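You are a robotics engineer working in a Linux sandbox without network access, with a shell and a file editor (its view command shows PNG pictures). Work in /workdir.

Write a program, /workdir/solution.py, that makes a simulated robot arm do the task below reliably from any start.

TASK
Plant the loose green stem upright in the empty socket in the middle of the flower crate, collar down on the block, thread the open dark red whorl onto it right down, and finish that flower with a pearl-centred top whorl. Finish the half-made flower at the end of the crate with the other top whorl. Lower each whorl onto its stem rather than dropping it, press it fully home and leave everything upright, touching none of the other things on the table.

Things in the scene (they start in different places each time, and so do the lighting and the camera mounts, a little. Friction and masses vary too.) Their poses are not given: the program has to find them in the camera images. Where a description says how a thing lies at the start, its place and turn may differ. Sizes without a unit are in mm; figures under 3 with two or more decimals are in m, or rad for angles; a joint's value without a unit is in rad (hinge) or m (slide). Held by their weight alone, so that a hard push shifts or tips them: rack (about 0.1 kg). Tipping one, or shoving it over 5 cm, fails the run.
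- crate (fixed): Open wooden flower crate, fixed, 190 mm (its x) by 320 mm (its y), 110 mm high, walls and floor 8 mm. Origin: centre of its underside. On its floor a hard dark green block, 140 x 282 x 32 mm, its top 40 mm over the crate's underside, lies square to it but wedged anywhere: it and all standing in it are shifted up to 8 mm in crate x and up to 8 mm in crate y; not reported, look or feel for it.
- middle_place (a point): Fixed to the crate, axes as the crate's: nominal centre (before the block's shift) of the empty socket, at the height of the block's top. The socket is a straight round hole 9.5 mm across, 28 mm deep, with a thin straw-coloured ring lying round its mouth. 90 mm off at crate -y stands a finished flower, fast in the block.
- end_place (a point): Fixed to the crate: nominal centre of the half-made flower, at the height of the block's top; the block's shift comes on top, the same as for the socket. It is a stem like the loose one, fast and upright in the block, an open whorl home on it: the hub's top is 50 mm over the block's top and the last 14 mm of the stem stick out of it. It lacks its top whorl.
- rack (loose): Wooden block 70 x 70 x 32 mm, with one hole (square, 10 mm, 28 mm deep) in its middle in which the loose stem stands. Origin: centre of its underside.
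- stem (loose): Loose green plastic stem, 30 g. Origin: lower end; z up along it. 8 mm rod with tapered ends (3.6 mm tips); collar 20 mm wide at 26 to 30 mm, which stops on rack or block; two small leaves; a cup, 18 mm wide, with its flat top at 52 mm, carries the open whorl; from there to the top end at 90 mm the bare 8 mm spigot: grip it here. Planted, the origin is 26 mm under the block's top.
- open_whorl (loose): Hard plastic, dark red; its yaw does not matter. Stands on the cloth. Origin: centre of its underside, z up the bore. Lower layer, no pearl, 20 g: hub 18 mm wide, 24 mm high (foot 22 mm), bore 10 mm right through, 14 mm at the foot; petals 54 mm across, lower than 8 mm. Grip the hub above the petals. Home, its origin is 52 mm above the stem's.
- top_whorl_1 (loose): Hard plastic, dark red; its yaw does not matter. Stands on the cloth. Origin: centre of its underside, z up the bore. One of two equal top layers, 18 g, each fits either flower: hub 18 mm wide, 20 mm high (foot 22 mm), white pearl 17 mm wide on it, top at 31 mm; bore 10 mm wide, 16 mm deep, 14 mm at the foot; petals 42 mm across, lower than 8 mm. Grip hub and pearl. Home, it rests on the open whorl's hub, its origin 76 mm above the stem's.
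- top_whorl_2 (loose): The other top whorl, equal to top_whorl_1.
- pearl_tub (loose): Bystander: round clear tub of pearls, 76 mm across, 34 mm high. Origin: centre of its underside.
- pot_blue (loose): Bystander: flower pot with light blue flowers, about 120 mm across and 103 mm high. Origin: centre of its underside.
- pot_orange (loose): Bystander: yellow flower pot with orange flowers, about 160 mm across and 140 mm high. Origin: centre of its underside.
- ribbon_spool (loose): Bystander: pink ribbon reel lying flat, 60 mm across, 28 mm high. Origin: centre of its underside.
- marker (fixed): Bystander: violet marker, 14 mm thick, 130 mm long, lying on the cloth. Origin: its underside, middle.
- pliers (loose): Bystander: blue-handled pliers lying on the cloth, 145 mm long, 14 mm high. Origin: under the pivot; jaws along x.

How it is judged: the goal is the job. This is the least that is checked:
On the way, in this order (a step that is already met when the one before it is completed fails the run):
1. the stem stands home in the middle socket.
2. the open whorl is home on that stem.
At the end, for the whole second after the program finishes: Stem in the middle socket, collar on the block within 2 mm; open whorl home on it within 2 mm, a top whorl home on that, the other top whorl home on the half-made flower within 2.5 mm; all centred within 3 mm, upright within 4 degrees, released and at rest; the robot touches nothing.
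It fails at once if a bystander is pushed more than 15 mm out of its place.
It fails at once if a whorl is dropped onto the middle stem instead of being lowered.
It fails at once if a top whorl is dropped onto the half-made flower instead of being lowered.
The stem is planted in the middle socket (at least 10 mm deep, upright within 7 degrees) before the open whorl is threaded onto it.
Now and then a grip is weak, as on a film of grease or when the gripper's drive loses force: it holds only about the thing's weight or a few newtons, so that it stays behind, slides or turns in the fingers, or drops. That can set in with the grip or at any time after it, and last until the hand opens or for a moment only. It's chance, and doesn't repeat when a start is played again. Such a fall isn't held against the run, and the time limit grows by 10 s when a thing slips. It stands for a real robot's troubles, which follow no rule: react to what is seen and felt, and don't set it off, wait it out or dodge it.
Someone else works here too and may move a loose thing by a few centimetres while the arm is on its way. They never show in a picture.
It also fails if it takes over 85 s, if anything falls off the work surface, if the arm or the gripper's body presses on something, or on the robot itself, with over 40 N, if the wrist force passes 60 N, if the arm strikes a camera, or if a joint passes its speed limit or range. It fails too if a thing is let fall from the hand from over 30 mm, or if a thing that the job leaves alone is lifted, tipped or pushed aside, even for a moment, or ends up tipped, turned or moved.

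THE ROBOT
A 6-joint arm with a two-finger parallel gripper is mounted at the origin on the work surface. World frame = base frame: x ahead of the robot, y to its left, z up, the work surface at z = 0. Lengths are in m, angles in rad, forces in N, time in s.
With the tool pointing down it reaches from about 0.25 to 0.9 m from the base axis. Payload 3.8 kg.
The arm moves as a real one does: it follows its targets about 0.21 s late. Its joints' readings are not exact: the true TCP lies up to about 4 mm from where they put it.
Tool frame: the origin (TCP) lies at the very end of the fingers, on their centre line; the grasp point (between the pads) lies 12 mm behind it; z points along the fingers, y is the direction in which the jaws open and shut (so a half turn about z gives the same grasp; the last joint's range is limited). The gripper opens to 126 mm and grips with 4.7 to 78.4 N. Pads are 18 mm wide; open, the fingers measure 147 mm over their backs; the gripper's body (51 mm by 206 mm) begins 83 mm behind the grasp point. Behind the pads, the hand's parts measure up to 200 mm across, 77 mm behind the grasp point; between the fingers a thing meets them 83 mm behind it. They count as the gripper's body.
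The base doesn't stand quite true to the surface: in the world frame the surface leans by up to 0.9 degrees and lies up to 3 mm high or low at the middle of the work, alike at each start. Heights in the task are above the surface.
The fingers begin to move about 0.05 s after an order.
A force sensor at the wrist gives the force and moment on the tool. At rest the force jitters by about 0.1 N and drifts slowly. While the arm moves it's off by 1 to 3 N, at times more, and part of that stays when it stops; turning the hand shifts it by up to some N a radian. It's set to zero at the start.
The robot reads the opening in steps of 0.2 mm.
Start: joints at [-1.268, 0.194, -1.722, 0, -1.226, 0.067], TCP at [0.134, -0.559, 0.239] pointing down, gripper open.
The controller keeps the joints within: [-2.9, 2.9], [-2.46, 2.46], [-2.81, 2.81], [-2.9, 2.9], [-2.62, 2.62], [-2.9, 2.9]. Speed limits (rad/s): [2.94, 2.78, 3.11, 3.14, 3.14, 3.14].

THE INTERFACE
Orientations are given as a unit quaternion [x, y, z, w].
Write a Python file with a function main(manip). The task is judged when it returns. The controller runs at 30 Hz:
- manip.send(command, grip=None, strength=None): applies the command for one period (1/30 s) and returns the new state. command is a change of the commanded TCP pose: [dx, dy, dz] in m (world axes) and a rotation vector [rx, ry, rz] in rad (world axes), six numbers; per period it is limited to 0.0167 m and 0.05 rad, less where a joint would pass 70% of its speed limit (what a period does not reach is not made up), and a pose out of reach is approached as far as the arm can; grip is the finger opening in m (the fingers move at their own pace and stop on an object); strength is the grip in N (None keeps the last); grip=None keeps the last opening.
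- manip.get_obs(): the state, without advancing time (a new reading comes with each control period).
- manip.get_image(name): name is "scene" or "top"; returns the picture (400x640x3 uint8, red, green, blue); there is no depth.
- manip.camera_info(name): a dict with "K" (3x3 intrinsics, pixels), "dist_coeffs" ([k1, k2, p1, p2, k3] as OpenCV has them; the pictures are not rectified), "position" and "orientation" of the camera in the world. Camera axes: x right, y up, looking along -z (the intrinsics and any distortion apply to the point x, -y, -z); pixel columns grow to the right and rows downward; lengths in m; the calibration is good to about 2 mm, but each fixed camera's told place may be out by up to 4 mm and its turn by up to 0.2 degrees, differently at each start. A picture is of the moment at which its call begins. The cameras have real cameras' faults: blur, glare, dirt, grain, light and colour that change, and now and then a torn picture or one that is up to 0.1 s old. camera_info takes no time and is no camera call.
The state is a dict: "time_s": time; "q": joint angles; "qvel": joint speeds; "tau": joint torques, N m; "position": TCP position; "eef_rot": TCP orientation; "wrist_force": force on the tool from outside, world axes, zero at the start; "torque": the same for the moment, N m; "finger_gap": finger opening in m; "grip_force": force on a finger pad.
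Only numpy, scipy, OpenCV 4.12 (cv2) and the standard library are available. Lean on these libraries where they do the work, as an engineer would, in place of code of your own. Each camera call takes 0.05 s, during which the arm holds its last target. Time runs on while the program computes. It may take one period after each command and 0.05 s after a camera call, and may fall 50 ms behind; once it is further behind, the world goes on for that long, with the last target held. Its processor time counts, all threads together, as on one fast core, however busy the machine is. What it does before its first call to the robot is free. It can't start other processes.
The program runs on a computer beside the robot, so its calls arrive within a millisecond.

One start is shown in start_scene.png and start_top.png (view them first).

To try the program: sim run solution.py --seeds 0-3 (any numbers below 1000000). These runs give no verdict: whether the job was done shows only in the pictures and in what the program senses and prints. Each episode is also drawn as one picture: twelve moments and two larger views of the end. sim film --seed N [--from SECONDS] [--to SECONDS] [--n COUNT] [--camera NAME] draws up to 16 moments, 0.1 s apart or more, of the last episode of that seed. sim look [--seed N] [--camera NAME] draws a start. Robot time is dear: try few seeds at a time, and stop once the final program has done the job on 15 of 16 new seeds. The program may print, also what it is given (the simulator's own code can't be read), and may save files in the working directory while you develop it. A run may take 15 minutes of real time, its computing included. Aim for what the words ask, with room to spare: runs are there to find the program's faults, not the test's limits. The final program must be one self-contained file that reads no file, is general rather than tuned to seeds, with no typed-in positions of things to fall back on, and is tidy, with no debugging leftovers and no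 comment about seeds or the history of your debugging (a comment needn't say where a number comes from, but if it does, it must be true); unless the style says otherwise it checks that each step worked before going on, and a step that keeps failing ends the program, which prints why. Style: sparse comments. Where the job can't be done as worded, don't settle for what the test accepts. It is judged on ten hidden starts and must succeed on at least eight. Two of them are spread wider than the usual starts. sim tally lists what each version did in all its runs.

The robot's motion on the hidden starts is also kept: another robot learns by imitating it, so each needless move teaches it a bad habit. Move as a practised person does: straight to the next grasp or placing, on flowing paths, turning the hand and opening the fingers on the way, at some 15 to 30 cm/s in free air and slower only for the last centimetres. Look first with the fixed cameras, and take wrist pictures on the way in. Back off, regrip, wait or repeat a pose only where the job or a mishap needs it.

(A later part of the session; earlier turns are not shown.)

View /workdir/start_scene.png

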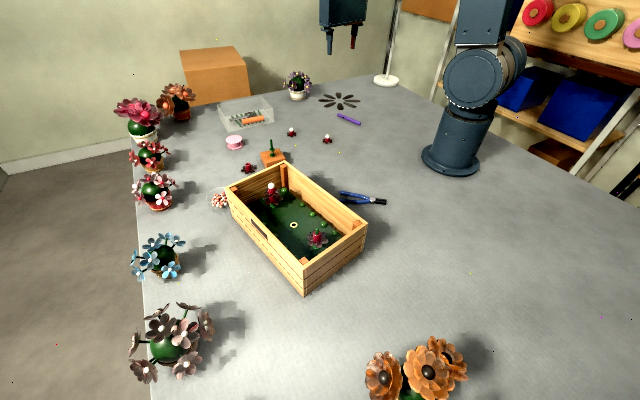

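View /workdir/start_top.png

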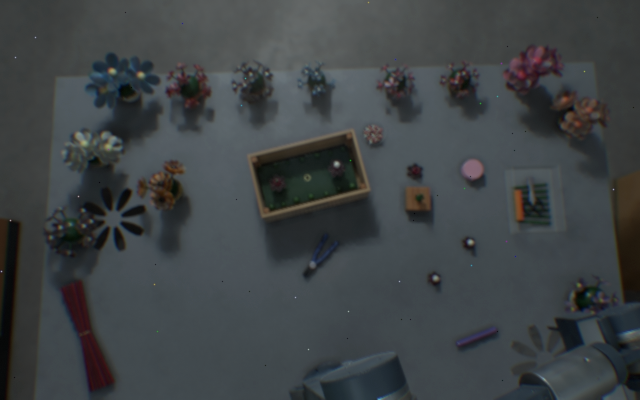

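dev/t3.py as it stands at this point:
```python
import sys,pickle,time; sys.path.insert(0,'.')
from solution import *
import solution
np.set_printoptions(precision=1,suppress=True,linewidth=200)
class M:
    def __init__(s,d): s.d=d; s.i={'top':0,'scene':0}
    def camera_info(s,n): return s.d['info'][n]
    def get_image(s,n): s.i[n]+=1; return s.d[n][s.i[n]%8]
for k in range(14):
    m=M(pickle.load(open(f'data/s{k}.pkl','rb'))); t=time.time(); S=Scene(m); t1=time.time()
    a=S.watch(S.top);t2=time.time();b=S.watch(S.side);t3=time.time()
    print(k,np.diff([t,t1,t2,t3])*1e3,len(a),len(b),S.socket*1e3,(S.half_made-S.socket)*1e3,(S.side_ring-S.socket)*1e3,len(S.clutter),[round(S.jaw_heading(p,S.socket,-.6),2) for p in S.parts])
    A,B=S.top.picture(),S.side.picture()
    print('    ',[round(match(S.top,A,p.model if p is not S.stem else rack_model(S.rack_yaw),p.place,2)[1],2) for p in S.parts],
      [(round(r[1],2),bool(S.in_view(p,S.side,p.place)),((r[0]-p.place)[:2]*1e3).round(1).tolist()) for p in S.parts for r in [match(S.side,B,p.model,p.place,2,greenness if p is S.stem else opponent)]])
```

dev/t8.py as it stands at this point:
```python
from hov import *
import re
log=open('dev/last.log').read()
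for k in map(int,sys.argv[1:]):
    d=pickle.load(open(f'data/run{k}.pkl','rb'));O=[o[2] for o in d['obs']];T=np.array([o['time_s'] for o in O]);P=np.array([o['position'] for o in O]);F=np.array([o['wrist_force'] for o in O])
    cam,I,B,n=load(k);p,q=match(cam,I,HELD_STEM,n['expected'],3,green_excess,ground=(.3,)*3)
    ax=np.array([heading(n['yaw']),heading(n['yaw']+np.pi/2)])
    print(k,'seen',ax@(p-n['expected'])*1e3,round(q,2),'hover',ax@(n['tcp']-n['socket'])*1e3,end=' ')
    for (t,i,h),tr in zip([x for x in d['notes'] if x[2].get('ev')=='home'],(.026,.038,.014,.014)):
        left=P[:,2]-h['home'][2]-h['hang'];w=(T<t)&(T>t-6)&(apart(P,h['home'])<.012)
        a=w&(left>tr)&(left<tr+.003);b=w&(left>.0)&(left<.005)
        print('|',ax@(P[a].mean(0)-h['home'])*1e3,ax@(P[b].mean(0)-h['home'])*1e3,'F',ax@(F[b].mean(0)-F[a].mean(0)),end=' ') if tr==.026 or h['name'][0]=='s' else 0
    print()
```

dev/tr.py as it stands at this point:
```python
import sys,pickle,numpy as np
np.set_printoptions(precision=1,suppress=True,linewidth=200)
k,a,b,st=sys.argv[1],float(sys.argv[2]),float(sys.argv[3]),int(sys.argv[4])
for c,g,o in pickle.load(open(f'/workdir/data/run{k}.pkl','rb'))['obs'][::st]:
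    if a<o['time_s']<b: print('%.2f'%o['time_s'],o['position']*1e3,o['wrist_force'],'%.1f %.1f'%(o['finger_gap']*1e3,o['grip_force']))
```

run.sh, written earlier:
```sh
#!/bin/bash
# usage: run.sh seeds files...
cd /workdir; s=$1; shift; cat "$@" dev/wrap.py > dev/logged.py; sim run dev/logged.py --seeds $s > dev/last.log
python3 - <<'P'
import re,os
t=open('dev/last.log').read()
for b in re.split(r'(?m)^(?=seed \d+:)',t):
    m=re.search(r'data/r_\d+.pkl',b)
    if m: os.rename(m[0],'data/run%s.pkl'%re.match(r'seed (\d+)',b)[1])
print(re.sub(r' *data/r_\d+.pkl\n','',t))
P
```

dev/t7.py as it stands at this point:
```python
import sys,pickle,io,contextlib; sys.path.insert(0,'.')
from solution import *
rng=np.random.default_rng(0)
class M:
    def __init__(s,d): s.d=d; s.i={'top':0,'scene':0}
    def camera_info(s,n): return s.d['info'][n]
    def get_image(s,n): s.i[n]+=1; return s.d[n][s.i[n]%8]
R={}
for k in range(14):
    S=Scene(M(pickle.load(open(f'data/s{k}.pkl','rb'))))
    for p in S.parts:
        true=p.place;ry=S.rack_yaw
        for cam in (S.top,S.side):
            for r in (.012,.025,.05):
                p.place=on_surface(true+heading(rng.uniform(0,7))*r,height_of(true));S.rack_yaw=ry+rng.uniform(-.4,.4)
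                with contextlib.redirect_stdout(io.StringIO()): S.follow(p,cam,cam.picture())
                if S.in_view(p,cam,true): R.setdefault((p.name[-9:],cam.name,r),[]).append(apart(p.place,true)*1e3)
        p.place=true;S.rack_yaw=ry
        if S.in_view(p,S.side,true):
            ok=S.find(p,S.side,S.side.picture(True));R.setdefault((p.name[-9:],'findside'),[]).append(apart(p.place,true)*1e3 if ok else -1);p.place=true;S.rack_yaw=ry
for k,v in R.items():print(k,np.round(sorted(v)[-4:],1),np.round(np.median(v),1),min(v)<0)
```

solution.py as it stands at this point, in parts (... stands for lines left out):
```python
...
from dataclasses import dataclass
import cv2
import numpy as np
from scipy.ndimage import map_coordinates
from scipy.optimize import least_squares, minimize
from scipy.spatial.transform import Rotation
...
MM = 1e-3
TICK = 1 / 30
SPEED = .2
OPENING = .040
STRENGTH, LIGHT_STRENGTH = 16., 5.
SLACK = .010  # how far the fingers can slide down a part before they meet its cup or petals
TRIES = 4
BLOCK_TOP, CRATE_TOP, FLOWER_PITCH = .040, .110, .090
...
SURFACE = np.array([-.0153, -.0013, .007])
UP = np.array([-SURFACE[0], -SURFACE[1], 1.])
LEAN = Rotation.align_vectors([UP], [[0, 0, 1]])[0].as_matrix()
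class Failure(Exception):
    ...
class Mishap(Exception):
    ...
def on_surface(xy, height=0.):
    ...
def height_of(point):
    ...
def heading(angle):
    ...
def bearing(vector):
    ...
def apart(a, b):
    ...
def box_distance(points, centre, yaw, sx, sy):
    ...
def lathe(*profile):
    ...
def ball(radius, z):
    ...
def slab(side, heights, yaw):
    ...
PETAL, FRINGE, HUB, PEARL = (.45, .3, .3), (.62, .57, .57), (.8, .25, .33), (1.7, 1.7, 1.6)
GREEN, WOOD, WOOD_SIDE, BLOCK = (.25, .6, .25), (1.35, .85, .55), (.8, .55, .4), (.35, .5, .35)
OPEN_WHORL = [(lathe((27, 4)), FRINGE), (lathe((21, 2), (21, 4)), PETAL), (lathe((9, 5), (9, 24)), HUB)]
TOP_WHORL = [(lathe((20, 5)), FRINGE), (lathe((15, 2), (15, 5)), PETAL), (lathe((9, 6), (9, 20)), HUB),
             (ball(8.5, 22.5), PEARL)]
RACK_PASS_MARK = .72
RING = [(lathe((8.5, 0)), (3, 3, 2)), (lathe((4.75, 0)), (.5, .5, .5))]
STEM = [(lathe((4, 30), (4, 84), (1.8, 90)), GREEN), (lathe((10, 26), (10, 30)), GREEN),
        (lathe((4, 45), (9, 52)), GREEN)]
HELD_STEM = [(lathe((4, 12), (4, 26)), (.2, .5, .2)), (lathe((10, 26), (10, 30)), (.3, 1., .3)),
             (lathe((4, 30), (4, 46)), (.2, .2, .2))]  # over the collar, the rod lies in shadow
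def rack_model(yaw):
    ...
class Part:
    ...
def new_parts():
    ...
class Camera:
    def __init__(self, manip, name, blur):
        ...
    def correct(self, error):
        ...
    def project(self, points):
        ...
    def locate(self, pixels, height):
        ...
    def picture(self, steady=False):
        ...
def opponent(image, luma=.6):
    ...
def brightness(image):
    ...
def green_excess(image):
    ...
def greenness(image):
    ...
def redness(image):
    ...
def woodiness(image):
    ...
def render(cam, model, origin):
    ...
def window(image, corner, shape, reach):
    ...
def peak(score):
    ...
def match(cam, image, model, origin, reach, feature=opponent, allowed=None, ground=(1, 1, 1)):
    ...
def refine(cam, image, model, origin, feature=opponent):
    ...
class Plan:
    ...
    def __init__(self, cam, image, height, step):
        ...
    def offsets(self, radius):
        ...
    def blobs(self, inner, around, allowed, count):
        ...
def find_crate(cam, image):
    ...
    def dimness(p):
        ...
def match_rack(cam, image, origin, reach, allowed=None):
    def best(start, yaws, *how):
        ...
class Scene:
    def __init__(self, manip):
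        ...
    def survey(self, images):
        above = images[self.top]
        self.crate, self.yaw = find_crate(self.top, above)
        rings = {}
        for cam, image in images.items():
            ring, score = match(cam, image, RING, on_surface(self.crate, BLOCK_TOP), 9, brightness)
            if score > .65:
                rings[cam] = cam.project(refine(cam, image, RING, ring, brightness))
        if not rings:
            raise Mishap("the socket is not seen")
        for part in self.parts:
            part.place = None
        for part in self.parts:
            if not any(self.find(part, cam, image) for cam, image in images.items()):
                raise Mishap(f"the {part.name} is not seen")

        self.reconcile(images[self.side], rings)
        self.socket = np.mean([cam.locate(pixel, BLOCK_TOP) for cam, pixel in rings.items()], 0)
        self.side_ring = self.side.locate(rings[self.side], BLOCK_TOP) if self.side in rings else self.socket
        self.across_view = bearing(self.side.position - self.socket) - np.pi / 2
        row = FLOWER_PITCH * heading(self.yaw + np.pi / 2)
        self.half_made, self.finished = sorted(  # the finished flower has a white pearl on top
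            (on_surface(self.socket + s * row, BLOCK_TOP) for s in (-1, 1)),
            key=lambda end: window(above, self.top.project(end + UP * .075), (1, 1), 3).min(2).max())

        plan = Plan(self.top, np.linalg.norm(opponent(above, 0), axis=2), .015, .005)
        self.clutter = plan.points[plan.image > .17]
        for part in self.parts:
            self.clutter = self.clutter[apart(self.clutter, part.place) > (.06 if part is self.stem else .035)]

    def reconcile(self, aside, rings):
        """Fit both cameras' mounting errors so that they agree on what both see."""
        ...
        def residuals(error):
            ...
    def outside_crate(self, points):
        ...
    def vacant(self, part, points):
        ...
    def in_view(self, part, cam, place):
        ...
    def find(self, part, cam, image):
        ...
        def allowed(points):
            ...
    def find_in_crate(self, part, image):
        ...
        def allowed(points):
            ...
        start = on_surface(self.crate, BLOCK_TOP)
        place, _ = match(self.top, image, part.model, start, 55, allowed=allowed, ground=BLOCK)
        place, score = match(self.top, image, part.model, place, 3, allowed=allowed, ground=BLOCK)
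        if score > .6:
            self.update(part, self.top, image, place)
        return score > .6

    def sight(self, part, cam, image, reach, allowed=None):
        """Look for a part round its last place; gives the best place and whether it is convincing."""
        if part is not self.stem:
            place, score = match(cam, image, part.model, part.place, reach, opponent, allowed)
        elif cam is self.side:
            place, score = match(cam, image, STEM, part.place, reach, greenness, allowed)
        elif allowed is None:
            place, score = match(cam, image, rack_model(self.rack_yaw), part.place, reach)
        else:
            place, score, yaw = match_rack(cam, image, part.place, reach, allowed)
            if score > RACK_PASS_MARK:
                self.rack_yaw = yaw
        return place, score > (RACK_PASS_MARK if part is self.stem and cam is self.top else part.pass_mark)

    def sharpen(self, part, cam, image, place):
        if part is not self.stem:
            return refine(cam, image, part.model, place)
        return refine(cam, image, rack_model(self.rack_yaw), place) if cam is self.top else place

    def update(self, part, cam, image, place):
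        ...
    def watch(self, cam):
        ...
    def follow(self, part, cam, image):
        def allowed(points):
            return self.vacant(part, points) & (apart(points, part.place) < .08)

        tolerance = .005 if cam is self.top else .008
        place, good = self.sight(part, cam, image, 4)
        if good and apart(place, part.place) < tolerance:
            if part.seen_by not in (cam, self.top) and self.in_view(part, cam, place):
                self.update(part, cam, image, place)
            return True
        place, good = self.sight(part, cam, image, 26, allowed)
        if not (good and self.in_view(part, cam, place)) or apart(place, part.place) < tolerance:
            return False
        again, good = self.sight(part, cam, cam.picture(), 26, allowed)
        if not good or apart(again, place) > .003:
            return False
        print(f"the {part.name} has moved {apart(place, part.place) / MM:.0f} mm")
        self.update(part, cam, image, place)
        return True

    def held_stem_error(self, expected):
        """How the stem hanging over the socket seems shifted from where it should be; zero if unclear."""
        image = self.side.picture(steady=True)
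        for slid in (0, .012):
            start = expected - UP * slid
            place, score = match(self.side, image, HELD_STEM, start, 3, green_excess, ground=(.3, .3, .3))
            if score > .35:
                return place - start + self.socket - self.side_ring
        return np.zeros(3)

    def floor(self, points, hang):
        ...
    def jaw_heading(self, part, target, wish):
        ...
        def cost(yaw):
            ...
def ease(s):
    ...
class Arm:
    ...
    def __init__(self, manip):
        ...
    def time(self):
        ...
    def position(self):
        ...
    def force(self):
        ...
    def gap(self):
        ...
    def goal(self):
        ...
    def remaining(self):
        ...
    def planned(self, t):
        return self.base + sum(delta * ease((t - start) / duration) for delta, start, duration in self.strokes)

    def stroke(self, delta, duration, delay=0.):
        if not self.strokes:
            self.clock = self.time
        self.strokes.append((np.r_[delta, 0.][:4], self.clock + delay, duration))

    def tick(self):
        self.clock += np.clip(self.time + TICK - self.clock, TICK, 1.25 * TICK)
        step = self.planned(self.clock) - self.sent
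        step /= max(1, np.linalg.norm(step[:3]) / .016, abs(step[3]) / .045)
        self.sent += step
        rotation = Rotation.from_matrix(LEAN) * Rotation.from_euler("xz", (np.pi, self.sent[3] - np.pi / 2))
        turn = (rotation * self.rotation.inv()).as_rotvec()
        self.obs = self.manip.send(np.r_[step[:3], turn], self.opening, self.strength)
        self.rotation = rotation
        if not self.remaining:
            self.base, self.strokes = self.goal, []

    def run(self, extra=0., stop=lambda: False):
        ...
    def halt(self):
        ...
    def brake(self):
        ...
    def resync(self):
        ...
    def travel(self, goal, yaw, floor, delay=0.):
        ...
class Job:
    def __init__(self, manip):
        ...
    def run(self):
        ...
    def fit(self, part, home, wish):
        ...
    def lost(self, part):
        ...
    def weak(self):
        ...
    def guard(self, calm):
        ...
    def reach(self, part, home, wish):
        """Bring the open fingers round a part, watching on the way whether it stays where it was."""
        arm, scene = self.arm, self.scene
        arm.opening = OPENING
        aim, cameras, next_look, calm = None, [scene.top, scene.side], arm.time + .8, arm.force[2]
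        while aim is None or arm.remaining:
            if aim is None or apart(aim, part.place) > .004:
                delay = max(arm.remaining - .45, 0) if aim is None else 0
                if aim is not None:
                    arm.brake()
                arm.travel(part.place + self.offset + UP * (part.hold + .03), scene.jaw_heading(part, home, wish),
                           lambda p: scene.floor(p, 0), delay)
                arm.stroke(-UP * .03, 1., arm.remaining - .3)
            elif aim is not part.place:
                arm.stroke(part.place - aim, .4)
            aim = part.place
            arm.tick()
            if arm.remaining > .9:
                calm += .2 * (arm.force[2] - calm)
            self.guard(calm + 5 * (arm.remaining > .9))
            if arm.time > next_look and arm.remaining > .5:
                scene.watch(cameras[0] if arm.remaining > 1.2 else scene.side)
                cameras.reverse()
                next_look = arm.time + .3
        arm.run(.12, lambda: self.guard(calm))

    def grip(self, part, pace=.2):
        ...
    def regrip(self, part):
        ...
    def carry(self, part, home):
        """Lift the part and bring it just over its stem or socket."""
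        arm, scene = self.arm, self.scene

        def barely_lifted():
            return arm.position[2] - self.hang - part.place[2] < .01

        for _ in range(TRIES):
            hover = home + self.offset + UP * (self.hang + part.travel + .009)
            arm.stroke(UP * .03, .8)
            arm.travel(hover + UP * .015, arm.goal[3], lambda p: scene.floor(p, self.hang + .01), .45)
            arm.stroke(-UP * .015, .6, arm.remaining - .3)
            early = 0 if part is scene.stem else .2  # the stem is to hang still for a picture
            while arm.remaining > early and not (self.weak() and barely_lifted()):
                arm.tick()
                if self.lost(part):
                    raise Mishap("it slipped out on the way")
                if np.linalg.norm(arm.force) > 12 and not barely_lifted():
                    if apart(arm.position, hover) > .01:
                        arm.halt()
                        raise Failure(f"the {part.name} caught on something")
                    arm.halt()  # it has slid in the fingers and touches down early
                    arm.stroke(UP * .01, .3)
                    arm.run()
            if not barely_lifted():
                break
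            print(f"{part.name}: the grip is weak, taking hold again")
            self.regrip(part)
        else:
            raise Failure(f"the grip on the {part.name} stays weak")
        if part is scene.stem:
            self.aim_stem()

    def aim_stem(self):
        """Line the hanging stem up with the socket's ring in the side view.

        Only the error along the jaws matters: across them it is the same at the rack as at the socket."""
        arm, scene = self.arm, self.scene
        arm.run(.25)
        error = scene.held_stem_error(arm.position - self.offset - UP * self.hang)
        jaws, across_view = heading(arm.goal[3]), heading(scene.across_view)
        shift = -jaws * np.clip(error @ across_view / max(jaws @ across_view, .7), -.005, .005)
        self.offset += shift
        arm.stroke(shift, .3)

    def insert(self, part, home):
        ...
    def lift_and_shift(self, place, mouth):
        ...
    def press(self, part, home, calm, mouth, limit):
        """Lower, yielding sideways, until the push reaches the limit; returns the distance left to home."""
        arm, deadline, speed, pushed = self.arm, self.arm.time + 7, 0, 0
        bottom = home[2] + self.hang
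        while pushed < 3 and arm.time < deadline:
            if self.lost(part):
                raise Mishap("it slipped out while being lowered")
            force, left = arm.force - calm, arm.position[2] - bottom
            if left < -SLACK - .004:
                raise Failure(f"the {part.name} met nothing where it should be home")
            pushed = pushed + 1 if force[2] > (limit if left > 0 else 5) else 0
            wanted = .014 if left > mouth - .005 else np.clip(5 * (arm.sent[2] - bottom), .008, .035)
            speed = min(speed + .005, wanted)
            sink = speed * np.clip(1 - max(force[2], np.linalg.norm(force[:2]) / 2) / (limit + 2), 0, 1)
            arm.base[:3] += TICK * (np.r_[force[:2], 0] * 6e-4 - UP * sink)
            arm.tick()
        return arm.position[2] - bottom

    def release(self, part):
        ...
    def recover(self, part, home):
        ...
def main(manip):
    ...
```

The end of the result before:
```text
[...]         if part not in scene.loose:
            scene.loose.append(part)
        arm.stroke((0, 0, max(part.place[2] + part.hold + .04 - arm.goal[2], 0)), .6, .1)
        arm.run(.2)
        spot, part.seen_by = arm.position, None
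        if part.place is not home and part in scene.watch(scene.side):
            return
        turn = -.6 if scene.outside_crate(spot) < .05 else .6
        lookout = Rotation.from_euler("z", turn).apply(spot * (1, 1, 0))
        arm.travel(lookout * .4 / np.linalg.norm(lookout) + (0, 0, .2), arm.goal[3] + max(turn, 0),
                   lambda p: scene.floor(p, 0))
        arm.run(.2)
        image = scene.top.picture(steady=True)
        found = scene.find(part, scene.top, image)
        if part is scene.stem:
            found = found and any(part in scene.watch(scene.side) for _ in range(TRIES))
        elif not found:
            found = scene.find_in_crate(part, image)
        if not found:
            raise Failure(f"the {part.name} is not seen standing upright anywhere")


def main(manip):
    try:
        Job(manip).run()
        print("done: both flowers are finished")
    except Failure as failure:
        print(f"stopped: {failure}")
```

```bash
cd /workdir; python3 - <<'E'
s=open('solution.py').read()
i=s.index("        self.half_made, self.finished = sorted(");j=s.index("\n        plan = Plan(self.top, np.linalg")
s=s[:i]+'''        ends = [on_surface(self.socket + s * row, BLOCK_TOP) for s in (-1, 1)]
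        pearl = [window(above, self.top.project(end + UP * .075), (1, 1), 3).min(2).max() for end in ends]
        self.finished, self.half_made = ends[::-1] if pearl[1] > pearl[0] + .15 else ends
'''+s[j:]
s=s.replace("        row = FLOWER_PITCH","\n        # The crate's outline is the same turned end for end; the finished flower's pearl settles it.\n        row = FLOWER_PITCH")
open('solution.py','w').write(s)
E
python3 dev/t3.py | grep -v '^  ' | cut -c1-75 | head -4; dev/run.sh 108-111 solution.py | grep -v drawn; python3 dev/t8.py 108 109 110 111
python3 - <<'E'
import pickle,numpy as np,cv2
d=pickle.load(open('/workdir/data/run108.pkl','rb'));O=[o[2] for o in d['obs']];T=np.array([o['time_s'] for o in O]);P=np.array([o['position'] for o in O])
v=np.linalg.norm(np.diff(P,axis=0),axis=1)/np.diff(T);im=np.full((500,1800,3),255,np.uint8)
for y,c in((v,(255,0,0)),(P[1:,2],(0,0,255))):cv2.polylines(im,[np.int32(np.c_[T[1:]*36,480-y*1200])],0,c,1,16)
for s in(.1,.2,.3):cv2.line(im,(0,int(480-s*1200)),(1800,int(480-s*1200)),(200,200,200))
cv2.imwrite('/workdir/dev/z.png',im)
E
```

View /workdir/dev/z.png

```text
0 [296.1   7.2   4.8] 4 4 [624.5 104.3  37.3] [-13.   89.1   0.1] [-0.  -0.
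1 [260.6   6.7   8.8] 4 2 [518.8  50.5  39. ] [-20.1  87.7   0.2] [-0.1 -0.
2 [279.    7.2   5.1] 4 4 [488.5  48.8  39.5] [18.3 88.1 -0.4] [-0.6 -0.8  
3 [274.5   6.7   4.6] 4 4 [608.  175.1  37.5] [-3.9 89.9 -0.1] [-0.1 -0.   
seed 108: ran (49.73 s, 0.22 s of it while the program computed)
  peaks (forces smoothed over 0.04 s; joint_speed as a share of its limit): {'wrist_N': 13.71, 'joint_speed': 0.34}; upsets: ['open_whorl was moved 27 mm at 2.0 s']
  printed:
    the open whorl has moved 25 mm
      aim offset [ 2.8 -1.7]
      stem home t=11.5 (2.6 s) hang 61.4 yaw -0.54 [ 2.5 -2.2 -0.8] lat 2.1 fz 13.8 gap 7.4
      open whorl home t=23.8 (3.0 s) hang 11.0 yaw -0.54 [ 1.7 -2.6 -1.2] lat 1.9 fz 9.8 gap 17.5
      first top whorl home t=34.8 (3.2 s) hang 11.1 yaw -0.54 [ 2.5 -2.2 -7.8] lat 1.3 fz 9.1 gap 17.2
      second top whorl home t=47.1 (2.2 s) hang 11.0 yaw -0.55 [ 2.  -2.3 -1.4] lat 1.7 fz 9.8 gap 17.0
    done: both flowers are finished
seed 109: ran (47.36 s, 0.23 s of it while the program computed)
  peaks (forces smoothed over 0.04 s; joint_speed as a share of its limit): {'wrist_N': 11.14, 'joint_speed': 0.27}
  printed:
      aim offset [ 0.8 -0.2]
      stem home t=11.6 (2.7 s) hang 61.4 yaw -0.30 [ 1.1 -1.1 -0.6] lat 2.6 fz 11.1 gap 7.4
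      open whorl home t=21.0 (2.9 s) hang 11.0 yaw -0.30 [ 0.8 -0.5 -0.9] lat 1.4 fz 10.7 gap 17.0
    first top whorl: the grip is weak, taking hold again
      first top whorl home t=32.8 (2.3 s) hang 10.6 yaw -0.30 [ 1.3 -1.5 -1.2] lat 1.6 fz 8.8 gap 17.2
    second top whorl: the grip is weak, taking hold again
      second top whorl home t=44.7 (2.4 s) hang 10.6 yaw -0.31 [ 0.9 -0.8 -1. ] lat 3.9 fz 9.0 gap 17.2
    done: both flowers are finished
seed 110: ran (46.23 s, 0.26 s of it while the program computed)
  peaks (forces smoothed over 0.04 s; joint_speed as a share of its limit): {'wrist_N': 14.94, 'joint_speed': 0.35}
  printed:
      aim offset [ 4.1 -2.3]
      stem home t=11.4 (2.7 s) hang 61.4 yaw -0.51 [ 4.5 -3.4 -1.1] lat 2.5 fz 13.8 gap 7.4
      open whorl home t=22.8 (2.9 s) hang 11.0 yaw -0.51 [ 4.6 -3.2 -1.2] lat 1.5 fz 12.3 gap 17.0
    the second top whorl has moved 66 mm
    the second top whorl has moved 66 mm
      first top whorl home t=32.8 (2.3 s) hang 11.0 yaw -0.51 [ 4.9 -3.2 -1.2] lat 1.0 fz 8.3 gap 17.0
      second top whorl home t=43.6 (2.3 s) hang 11.1 yaw -0.50 [ 5.4 -2.6 -1.3] lat 5.3 fz 14.0 gap 17.0
    done: both flowers are finished
seed 111: ran (42.68 s, 0.24 s of it while the program computed)
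  peaks (forces smoothed over 0.04 s; joint_speed as a share of its limit): {'wrist_N': 14.85, 'joint_speed': 0.35}
  printed:
      aim offset [ 0.3 -0.2]
      stem home t=10.5 (2.6 s) hang 61.3 yaw -0.52 [ 0.3 -0.5 -0.7] lat 2.6 fz 14.4 gap 7.3
      open whorl home t=20.1 (2.9 s) hang 11.1 yaw -0.08 [-0.3 -0.1 -0.9] lat 1.4 fz 13.4 gap 17.0
      first top whorl home t=29.8 (2.1 s) hang 11.0 yaw -0.08 [ 0.6 -0.3 -1.2] lat 0.9 fz 10.5 gap 17.2
      second top whorl home t=40.0 (2.4 s) hang 11.0 yaw -0.44 [-0.3  0.  -1.1] lat 1.3 fz 13.6 gap 17.2
    done: both flowers are finished
4 run

108 seen [-3.5  4.1] 0.55 hover [0.8 0.6] | [1.8 1.4] [ 3.8 -0. ] F [ 0.1 -0.6] | [ 3.4 -0.4] [ 3. -1.] F [-0.2  0. ] 
109 seen [-0.9  4.3] 0.68 hover [0.9 0.4] | [1.8 0.9] [1.6 0.7] F [ 0.5 -2.4] | [ 2.2 -0.4] [ 1.3 -0.4] F [ 0.4 -2.5] 
110 seen [-4.6  3.3] 0.52 hover [0.7 0.3] | [3.1 0.9] [ 5.9 -0.1] F [ 1.7 -1.2] | [ 5.9 -0.4] [6.1 0.4] F [4.5 0.7] 
111 seen [-0.7  6.5] 0.62 hover [0.9 0.3] | [1.2 0.8] [0.7 0.7] F [ 1.4 -2.2] | [0.5 0.2] [-0.2 -0. ] F [0.4 0.1]
```

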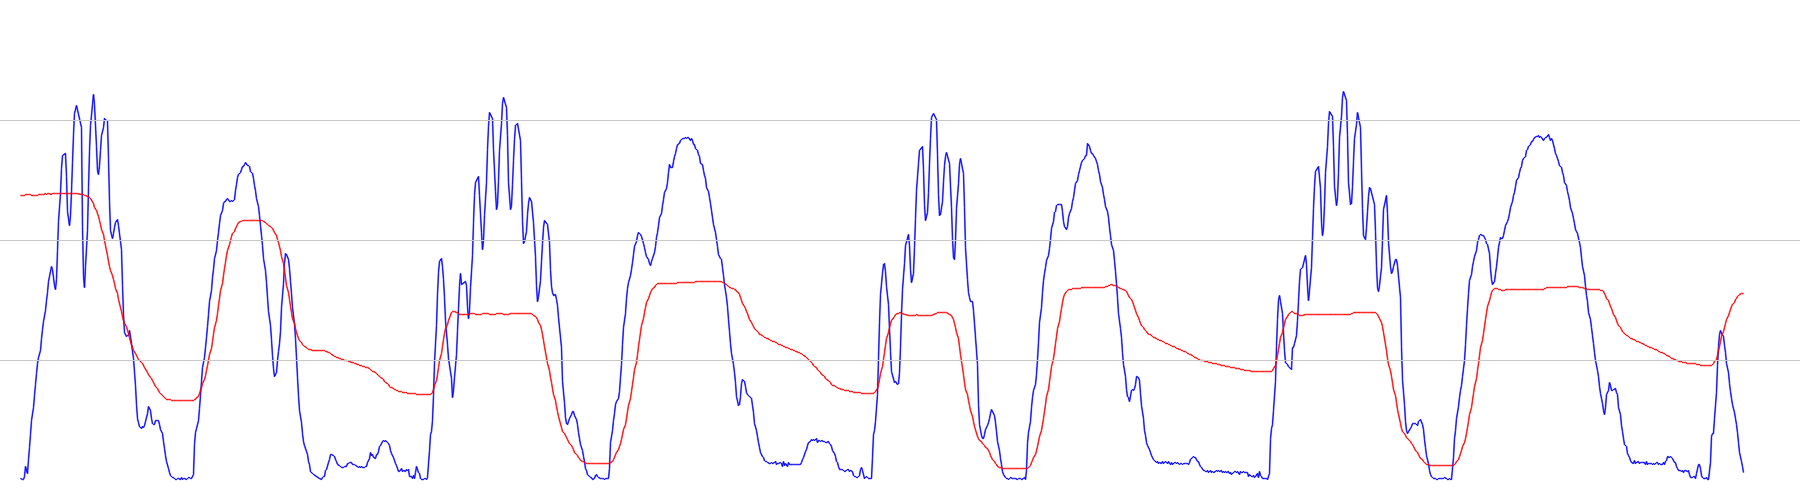

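```bash
cd /workdir; python3 dev/tr.py 110 8.2 10.6 3; cat > dev/replay.py <<'E'
import sys,pickle; sys.path.insert(0,'.')
from solution import *
np.set_printoptions(precision=1,suppress=True,linewidth=200)
class M:
    def __init__(s,d): s.d=d; s.i=0; s.hold=False
    def camera_info(s,n): return s.d['info'][n]
    def get_image(s,n):
        s.i+=1; return s.d['img'][s.i-1][2]
d=pickle.load(open('data/run110.pkl','rb'));m=M(d);S=Scene(m);print([p.place*1e3 for p in S.parts],S.finished*1e3)
p=S.parts[3];ims=[]
for i,(n,o,im) in enumerate(d['img']):
    if 23<o['time_s']<27:
        cam=S.top if n=='top' else S.side;m.i=i;I=cam.picture()
        a,q=match(cam,I,p.model,p.place,4);b,r=match(cam,I,p.model,p.place,26,opponent,lambda x:S.vacant(p,x)&(apart(x,p.place)<.08))
        print(n,round(o['time_s'],2),round(q,2),b*1e3,round(r,2),S.in_view(p,cam,b))
        if n=='scene':
            u=cam.project(p.place);t=cv2.resize(cv2.getRectSubPix(im,(81,81),tuple(u)),None,fx=5,fy=5,interpolation=cv2.INTER_CUBIC);cv2.circle(t,tuple(np.int32((cam.project(b)-u+40.5)*5)),5,(0,255,0),-1);ims.append(t)
cv2.imwrite('dev/z.png',np.hstack(ims[:5])[...,::-1])
E
python3 dev/replay.py
```

View /workdir/dev/z.png

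```text
8.24 [602.9 113.6 113.6] [-0.7 -0.3 -0.9] 7.4 15.8
8.34 [603.2 113.7 110.7] [ 0.2 -0.2 -0.8] 7.4 15.8
8.44 [603.1 113.8 109. ] [-0.7  0.3 -0.7] 7.4 15.8
8.54 [603.2 113.7 108.4] [-0.8  0.  -0.4] 7.4 15.8
8.79 [603.1 113.7 108.1] [-0.5 -0.1 -0.3] 7.4 15.8
8.89 [603.1 113.7 107.8] [-0.4 -0.4 -0.5] 7.4 15.8
8.99 [602.9 113.7 106.5] [-0.3 -0.2 -0.2] 7.4 15.8
9.09 [602.5 113.5 104.1] [-0.3 -0.3 -0.1] 7.4 15.8
9.19 [602.3 113.5 101.7] [-0.2  0.4 -0.8] 7.4 15.8
9.29 [603.8 113.9 101.1] [-0.4  0.4 -0.4] 7.4 15.8
9.39 [605.5 113.4 101. ] [-0.   0.   0.2] 7.4 15.8
9.49 [606.3 112.5 100.2] [-0.2  0.2 -0.5] 7.4 15.8
9.59 [607.  112.   99.2] [-0.2  0.3 -0.2] 7.4 15.8
9.69 [607.5 111.8  98.1] [-0.5  0.5  0.1] 7.4 15.8
9.79 [608.  111.7  97.1] [-0.3  0.1 -0.5] 7.4 15.8
9.89 [608.4 111.8  96. ] [-0.6 -0.3  0.8] 7.4 15.8
9.99 [608.8 111.9  95. ] [-0.9 -1.1  0.9] 7.4 15.8
10.09 [609.1 111.9  94.1] [-1.  -1.   1.2] 7.4 15.9
10.19 [609.  111.9  92.7] [-1.2 -2.1  0.6] 7.4 15.9
10.29 [608.2 111.7  90.6] [-0.3 -1.2  0.9] 7.4 15.9
10.39 [607.7 111.5  88.4] [-0.4 -1.7  0.1] 7.4 15.9
10.49 [607.5 111.4  85.6] [-0.5 -1.8  0. ] 7.4 15.9
10.59 [607.3 111.2  82.4] [ 0.1 -1.9  0.1] 7.4 15.9
[array([ 477. , -217.5,    6. ]), array([ 360.2, -317.5,    1.9]), array([ 512.6, -312.2,   -0.4]), array([ 578. , -358.2,   -1.4])] [602.4  23.8  37.8]
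top 23.73 0.79 [ 578.8 -357.5   -1.4] 0.79 True
scene 24.11 0.09 [ 639.7 -386.    -2.3] 0.63 True
scene 24.16 0.08 [ 639.9 -386.5   -2.3] 0.62 True
top 24.54 0.79 [ 578.9 -357.4   -1.4] 0.79 True
top 24.59 0.79 [ 578.9 -357.5   -1.4] 0.79 True
scene 24.98 0.84 [ 578.4 -359.2   -1.4] 0.84 True
top 25.36 0.59 [ 579.2 -357.5   -1.4] 0.59 True
scene 25.74 0.84 [ 578.4 -359.6   -1.4] 0.84 True
scene 26.12 0.84 [ 578.3 -359.7   -1.4] 0.84 True
```

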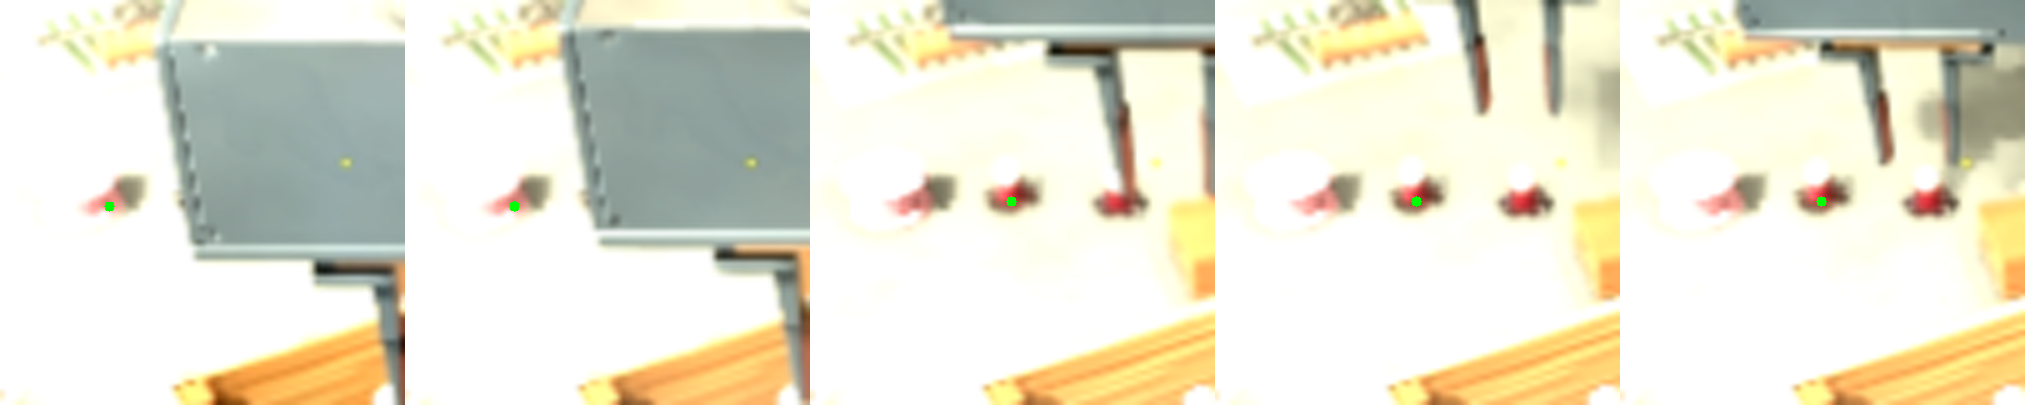

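```bash
cd /workdir; python3 - <<'E'
s=open('solution.py').read()
def rep(a,b):
    global s
    assert s.count(a)==1,a
    s=s.replace(a,b)
rep("""        above = images[self.top]
""","""        self.first_view, above = images, images[self.top]
""")
rep("""        again, good = self.sight(part, cam, cam.picture(), 26, allowed)
""","""        before, score = self.fit_part(part, cam, self.first_view[cam], place, 1)
        if score > .5 and apart(before, place) < .006:  # a look-alike that has stood there all along
            return False
        again, good = self.sight(part, cam, cam.picture(), 26, allowed)
""")
i=s.index("    def sight(");j=s.index("    def sharpen(")
s=s[:i]+'''    def fit_part(self, part, cam, image, place, reach, allowed=None):
        if part is not self.stem:
            return match(cam, image, part.model, place, reach, opponent, allowed)
        if cam is self.side:
            return match(cam, image, STEM, place, reach, greenness, allowed)
        if allowed is None:
            return match(cam, image, rack_model(self.rack_yaw), place, reach)
        place, score, yaw = match_rack(cam, image, place, reach, allowed)
        if score > RACK_PASS_MARK:
            self.rack_yaw = yaw
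        return place, score

    def sight(self, part, cam, image, reach, allowed=None):
        """Look for a part round its last place; gives the best place and whether it is convincing."""
        place, score = self.fit_part(part, cam, image, part.place, reach, allowed)
        return place, score > (RACK_PASS_MARK if part is self.stem and cam is self.top else part.pass_mark)

'''+s[j:]
rep("""        before, score = self.fit_part(part, cam, self.first_view[cam], place, 1)
        if score > .5 and apart(before, place) < .006:  # a look-alike that has stood there all along
            return False
""","""        now, before = (self.fit_part(part, cam, view, place, 1)[1] for view in (image, self.first_view[cam]))
        if before > now - .1:  # a look-alike that has stood there all along
            return False
""")
rep("""    def tick(self):
        self.clock += np.clip(self.time + TICK - self.clock, TICK, 1.25 * TICK)""","""    def tick(self, lead=0.):
        self.clock += np.clip(self.time + TICK + lead - self.clock, TICK, 1.8 * TICK)""")
rep("""            if arm.time > next_look and arm.remaining > .5:
""","""            if arm.time > next_look and arm.remaining > .5:
                arm.tick(lead=.027)  # the target stands still during a camera call: run half of that ahead
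""")
rep("next_look = arm.time + .3","next_look = arm.time + .33")
rep("""            hover = home + self.offset + UP * (self.hang + part.travel + .009)
""","""            hover = home + self.offset + UP * (self.hang + part.travel + clearance)
""")
rep("""            arm.travel(hover + UP * .015, arm.goal[3], lambda p: scene.floor(p, self.hang + .01), .45)
            arm.stroke(-UP * .015, .6, arm.remaining - .3)
            early = 0 if part is scene.stem else .2  # the stem is to hang still for a picture
""","""            arm.travel(hover + UP * .012, arm.goal[3], lambda p: scene.floor(p, self.hang + .01), .45)
            arm.stroke(-UP * .012, .55, arm.remaining - .3)
""")
rep("""        arm, scene = self.arm, self.scene

        def barely""","""        arm, scene = self.arm, self.scene
        # The stem stops for a picture, high enough for the joints to settle after the correction.
        clearance, early = (.02, 0) if part is scene.stem else (.011, .2)

        def barely""")
rep("-.005, .005)","-.007, .007)")
rep("start, 3, green_excess","start, 4, green_excess")
rep("""            wanted = .014 if left > mouth - .005 else np.clip(5 * (arm.sent[2] - bottom), .008, .035)
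""","""            if left > mouth - .005:
                wanted = np.clip(4 * (arm.sent[2] - bottom - part.travel), .014, .03)
            else:
                wanted = np.clip(5 * (arm.sent[2] - bottom), .008, .035)
""")
open('solution.py','w').write(s)
E
python3 dev/t7.py | grep -v findside; dev/run.sh 112-115 solution.py | grep -v drawn; sed -i 's/HELD_STEM,n\[.expected.\],3/HELD_STEM,n["expected"],4/' dev/t8.py; python3 dev/t8.py 112 113 114 115
python3 - <<'E'
import pickle,numpy as np,cv2
d=pickle.load(open('/workdir/data/run112.pkl','rb'));O=[o[2] for o in d['obs']];T=np.array([o['time_s'] for o in O]);P=np.array([o['position'] for o in O])
v=np.linalg.norm(np.diff(P,axis=0),axis=1)/np.diff(T);im=np.full((500,1800,3),255,np.uint8)
for y,c in((v,(255,0,0)),(P[1:,2],(0,0,255))):cv2.polylines(im,[np.int32(np.c_[T[1:]*36,480-y*1200])],0,c,1,16)
for s in(.1,.2,.3):cv2.line(im,(0,int(480-s*1200)),(1800,int(480-s*1200)),(200,200,200))
cv2.imwrite('/workdir/dev/z.png',im)
E
```

View /workdir/dev/z.png

```text
('stem', 'top', 0.012) [12. 12. 12. 12.] 12.0 False
('stem', 'top', 0.025) [25. 25. 25. 25.] 25.0 False
('stem', 'top', 0.05) [50. 50. 50. 50.] 50.0 False
('stem', 'scene', 0.012) [12. 12. 12. 12.] 12.0 False
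('stem', 'scene', 0.025) [25. 25. 25. 25.] 25.0 False
('stem', 'scene', 0.05) [50. 50. 50. 50.] 50.0 False
('pen whorl', 'top', 0.012) [12. 12. 12. 12.] 12.0 False
('pen whorl', 'top', 0.025) [25. 25. 25. 25.] 25.0 False
('pen whorl', 'top', 0.05) [50. 50. 50. 50.] 50.0 False
('pen whorl', 'scene', 0.012) [12. 12. 12. 12.] 12.0 False
('pen whorl', 'scene', 0.025) [25. 25. 25. 25.] 25.0 False
('pen whorl', 'scene', 0.05) [50. 50. 50. 50.] 50.0 False
('top whorl', 'top', 0.012) [12. 12. 12. 12.] 12.0 False
('top whorl', 'top', 0.025) [25. 25. 25. 25.] 25.0 False
('top whorl', 'top', 0.05) [50. 50. 50. 50.] 50.0 False
('top whorl', 'scene', 0.012) [12. 12. 12. 12.] 12.0 False
('top whorl', 'scene', 0.025) [25. 25. 25. 25.] 25.0 False
('top whorl', 'scene', 0.05) [50. 50. 50. 50.] 50.0 False
seed 112: ran (48.88 s, 0.23 s of it while the program computed)
  peaks (forces smoothed over 0.04 s; joint_speed as a share of its limit): {'wrist_N': 13.12, 'joint_speed': 0.35}
  printed:
      aim offset [ 1.9 -1.6]
      stem home t=11.9 (2.8 s) hang 61.3 yaw -0.69 [ 1.8 -1.3 -0.9] lat 1.3 fz 12.7 gap 7.4
      open whorl home t=25.2 (2.9 s) hang 11.2 yaw -0.69 [ 1.8 -1.  -1.6] lat 1.2 fz 11.0 gap 17.5
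      first top whorl home t=35.2 (2.2 s) hang 10.9 yaw -0.69 [ 2.2 -1.1 -1.3] lat 1.2 fz 8.7 gap 17.0
      second top whorl home t=46.2 (2.3 s) hang 11.0 yaw -0.63 [ 1.2 -0.5 -1.3] lat 4.0 fz 10.6 gap 17.0
    done: both flowers are finished
seed 113: ran (48.88 s, 0.23 s of it while the program computed)
  peaks (forces smoothed over 0.04 s; joint_speed as a share of its limit): {'wrist_N': 17.65, 'joint_speed': 0.4}
  printed:
      aim offset [ 1.8 -1.7]
      stem home t=11.2 (2.8 s) hang 61.4 yaw -0.76 [ 1.7 -1.6 -0.7] lat 1.0 fz 17.7 gap 7.4
      open whorl home t=22.0 (2.9 s) hang 11.1 yaw -0.76 [ 0.8 -1.2 -1.3] lat 1.6 fz 14.1 gap 17.5
      first top whorl home t=34.5 (3.0 s) hang 11.0 yaw -0.76 [ 1.4 -1.2 -7.9] lat 1.0 fz 10.9 gap 17.8
      second top whorl home t=46.2 (2.3 s) hang 11.0 yaw -0.04 [-0.1 -1.5 -1.3] lat 4.5 fz 9.6 gap 17.0
    done: both flowers are finished
seed 114: ran (47.35 s, 0.23 s of it while the program computed)
  peaks (forces smoothed over 0.04 s; joint_speed as a share of its limit): {'wrist_N': 17.17, 'joint_speed': 0.39}
  printed:
      aim offset [ 0.6 -0.5]
      stem home t=11.0 (2.9 s) hang 61.4 yaw -0.71 [ 1.  -0.9 -0.8] lat 1.6 fz 17.4 gap 7.3
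      open whorl home t=23.4 (3.9 s) hang 11.1 yaw -0.71 [ 0.5 -0.3 -7.7] lat 1.3 fz 11.0 gap 17.0
      first top whorl home t=33.1 (2.3 s) hang 11.0 yaw -0.71 [ 1.3 -0.6 -1.1] lat 1.0 fz 9.2 gap 17.2
    second top whorl: the grip is weak, taking hold again
      second top whorl home t=44.7 (2.3 s) hang 10.5 yaw -0.71 [ 1.6  0.2 -1.3] lat 3.3 fz 15.7 gap 17.0
    done: both flowers are finished
seed 115: ran (49.17 s, 0.23 s of it while the program computed)
  peaks (forces smoothed over 0.04 s; joint_speed as a share of its limit): {'wrist_N': 11.09, 'joint_speed': 0.33}
  printed:
      aim offset [-0.4  0.2]
      stem home t=12.0 (2.9 s) hang 61.3 yaw -0.57 [-1.3  0.6 -1. ] lat 2.2 fz 10.4 gap 7.4
      open whorl home t=24.5 (2.9 s) hang 11.1 yaw -0.57 [-0.8  0.7 -1.4] lat 1.0 fz 11.1 gap 17.0
      first top whorl home t=35.0 (2.2 s) hang 11.0 yaw -0.57 [-1.2  1.9 -1.4] lat 1.2 fz 9.7 gap 17.2
      second top whorl home t=46.5 (2.2 s) hang 11.0 yaw -0.57 [-2.   1.1 -1.4] lat 1.2 fz 10.5 gap 17.2
    done: both flowers are finished
4 run

112 seen [-2.3  3.9] 0.65 hover [0.9 0.6] | [2.5 1.3] [2.8 0.5] F [-0.3 -0.4] | [2.3 0.3] [1.9 0.1] F [-1.2  2.9] 
113 seen [-2.7  5.5] 0.61 hover [0.8 0.6] | [2.9 1.1] [2.8 0.5] F [ 0.4 -0.6] | [2.1 0.3] [ 1.1 -0.8] F [ 1.7 -2.8] 
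114 seen [-1.1  4.6] 0.54 hover [0.9 0.7] | [1.2 1.4] [1.8 0.5] F [ 0.3 -1.1] | [1.6 0.9] [1.2 1.2] F [3.4 1.6] 
115 seen [0.6 3.2] 0.59 hover [0.8 0.4] | [0.1 0.9] [-0.7  0.4] F [ 0.7 -2.1] | [-1.3  0.1] [-2.2 -0.1] F [0.2 0.1]
```

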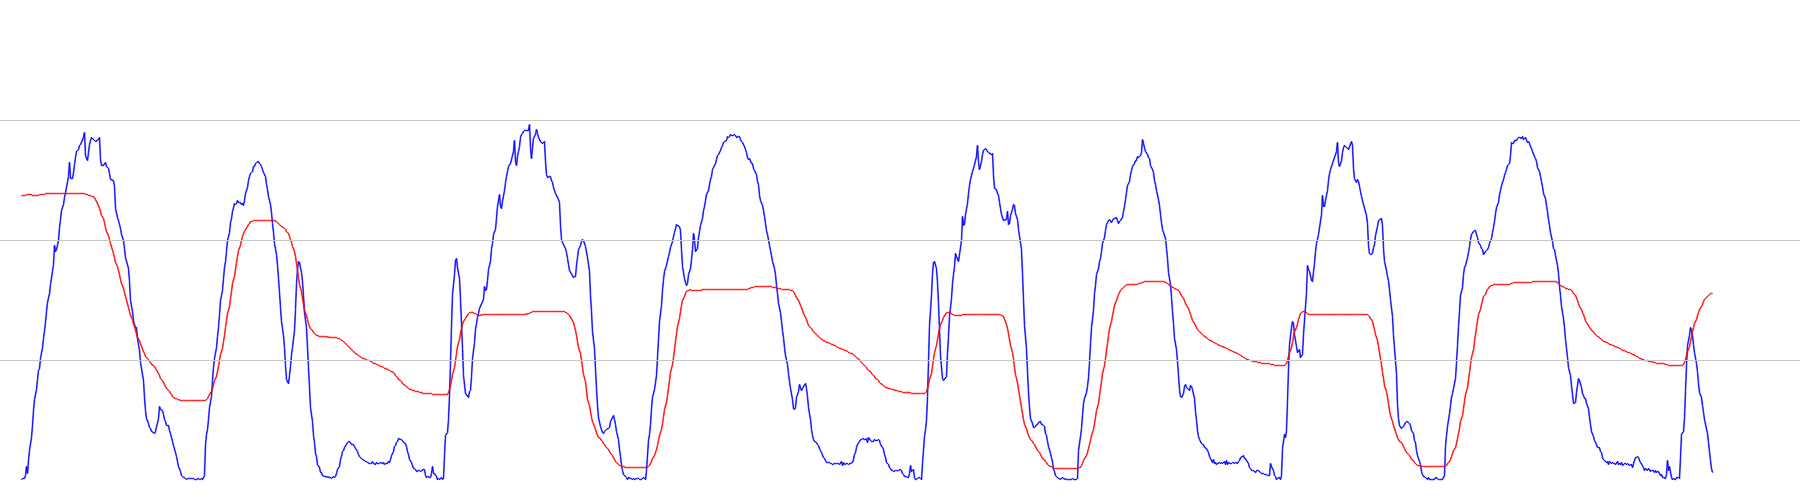

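```bash
cd /workdir; python3 - <<'E'
s=open('dev/t7.py').read()
s=s.replace("                with contextlib","                u=cam.project(p.place)-cam.project(true);S.first_view={cam:cv2.warpAffine(cam.picture(True),np.float32([[1,0,u[0]],[0,1,u[1]]]),(640,400))}\n                with contextlib")
open('dev/t7.py','w').write(s)
E
python3 dev/t7.py | grep -v findside; md5sum solution.py; sim run solution.py --seeds 200-207 | grep -v drawn
```

```text
('stem', 'top', 0.012) [0.2 0.2 0.2 0.3] 0.1 False
('stem', 'top', 0.025) [0.3 0.3 0.3 1.2] 0.1 False
('stem', 'top', 0.05) [0.2 0.3 0.3 0.3] 0.1 False
('stem', 'scene', 0.012) [12. 12. 12. 12.] 1.9 False
('stem', 'scene', 0.025) [ 2.8 25.  25.  25. ] 2.0 False
('stem', 'scene', 0.05) [ 3.1  3.8  4.3 50. ] 2.3 False
('pen whorl', 'top', 0.012) [0.3 0.4 0.4 0.5] 0.1 False
('pen whorl', 'top', 0.025) [0.2 0.3 0.6 0.6] 0.1 False
('pen whorl', 'top', 0.05) [0.2 0.4 0.6 0.6] 0.1 False
('pen whorl', 'scene', 0.012) [12. 12. 12. 12.] 12.0 False
('pen whorl', 'scene', 0.025) [2.3 2.5 2.6 3.2] 1.7 False
('pen whorl', 'scene', 0.05) [2.5 2.5 2.6 3. ] 1.8 False
('top whorl', 'top', 0.012) [0.3 0.5 0.6 1.3] 0.1 False
('top whorl', 'top', 0.025) [0.2 0.2 0.3 0.4] 0.1 False
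('top whorl', 'top', 0.05) [0.3 0.3 0.5 0.5] 0.1 False
('top whorl', 'scene', 0.012) [12. 12. 12. 12.] 12.0 False
('top whorl', 'scene', 0.025) [2.1 2.2 2.9 5.9] 0.9 False
('top whorl', 'scene', 0.05) [2.2 2.4 4.2 6.2] 0.9 False
632460498786c25a3964f5a7b85db0f8  solution.py
seed 200: ran (48.9 s, 0.22 s of it while the program computed)
  peaks (forces smoothed over 0.04 s; joint_speed as a share of its limit): {'wrist_N': 16.59, 'joint_speed': 0.35}
  printed:
    stem: stopped 24 mm short of home
    stem: stopped 24 mm short of home
    done: both flowers are finished
seed 201: ran (44.54 s, 0.23 s of it while the program computed)
  peaks (forces smoothed over 0.04 s; joint_speed as a share of its limit): {'wrist_N': 14.17, 'joint_speed': 0.34}
  printed:
    done: both flowers are finished
seed 202: ran (46.15 s, 0.22 s of it while the program computed)
  peaks (forces smoothed over 0.04 s; joint_speed as a share of its limit): {'wrist_N': 18.78, 'joint_speed': 0.39}
  printed:
    done: both flowers are finished
seed 203: ran (47.07 s, 0.22 s of it while the program computed)
  peaks (forces smoothed over 0.04 s; joint_speed as a share of its limit): {'wrist_N': 14.74, 'joint_speed': 0.34}; upsets: ['open_whorl was moved 23 mm at 3.2 s']
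  printed:
    the open whorl has moved 22 mm
    open whorl: the grip is weak, taking hold again
    first top whorl: the grip is weak, taking hold again
    done: both flowers are finished
seed 204: ran (48.28 s, 0.17 s of it while the program computed)
  peaks (forces smoothed over 0.04 s; joint_speed as a share of its limit): {'wrist_N': 15.75, 'joint_speed': 0.36}
  printed:
    done: both flowers are finished
seed 205: ran (44.12 s, 0.2 s of it while the program computed)
  peaks (forces smoothed over 0.04 s; joint_speed as a share of its limit): {'wrist_N': 15.36, 'joint_speed': 0.35}; upsets: ['open_whorl was moved 21 mm at 2.4 s']
  printed:
    the open whorl has moved 20 mm
    done: both flowers are finished
seed 206: ran (47.36 s, 0.21 s of it while the program computed)
  peaks (forces smoothed over 0.04 s; joint_speed as a share of its limit): {'wrist_N': 10.77, 'joint_speed': 0.29}; upsets: ['open_whorl was moved 22 mm at 14.3 s']
  printed:
    the open whorl has moved 25 mm
    done: both flowers are finished
seed 207: ran (49.33 s, 0.22 s of it while the program computed)
  peaks (forces smoothed over 0.04 s; joint_speed as a share of its limit): {'wrist_N': 22.29, 'joint_speed': 0.27}; upsets: ['open_whorl was moved 16 mm at 2.3 s']
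  printed:
    the open whorl has moved 17 mm
    stem: stopped 24 mm short of home
    stem: stopped 24 mm short of home
    done: both flowers are finished
8 run
```

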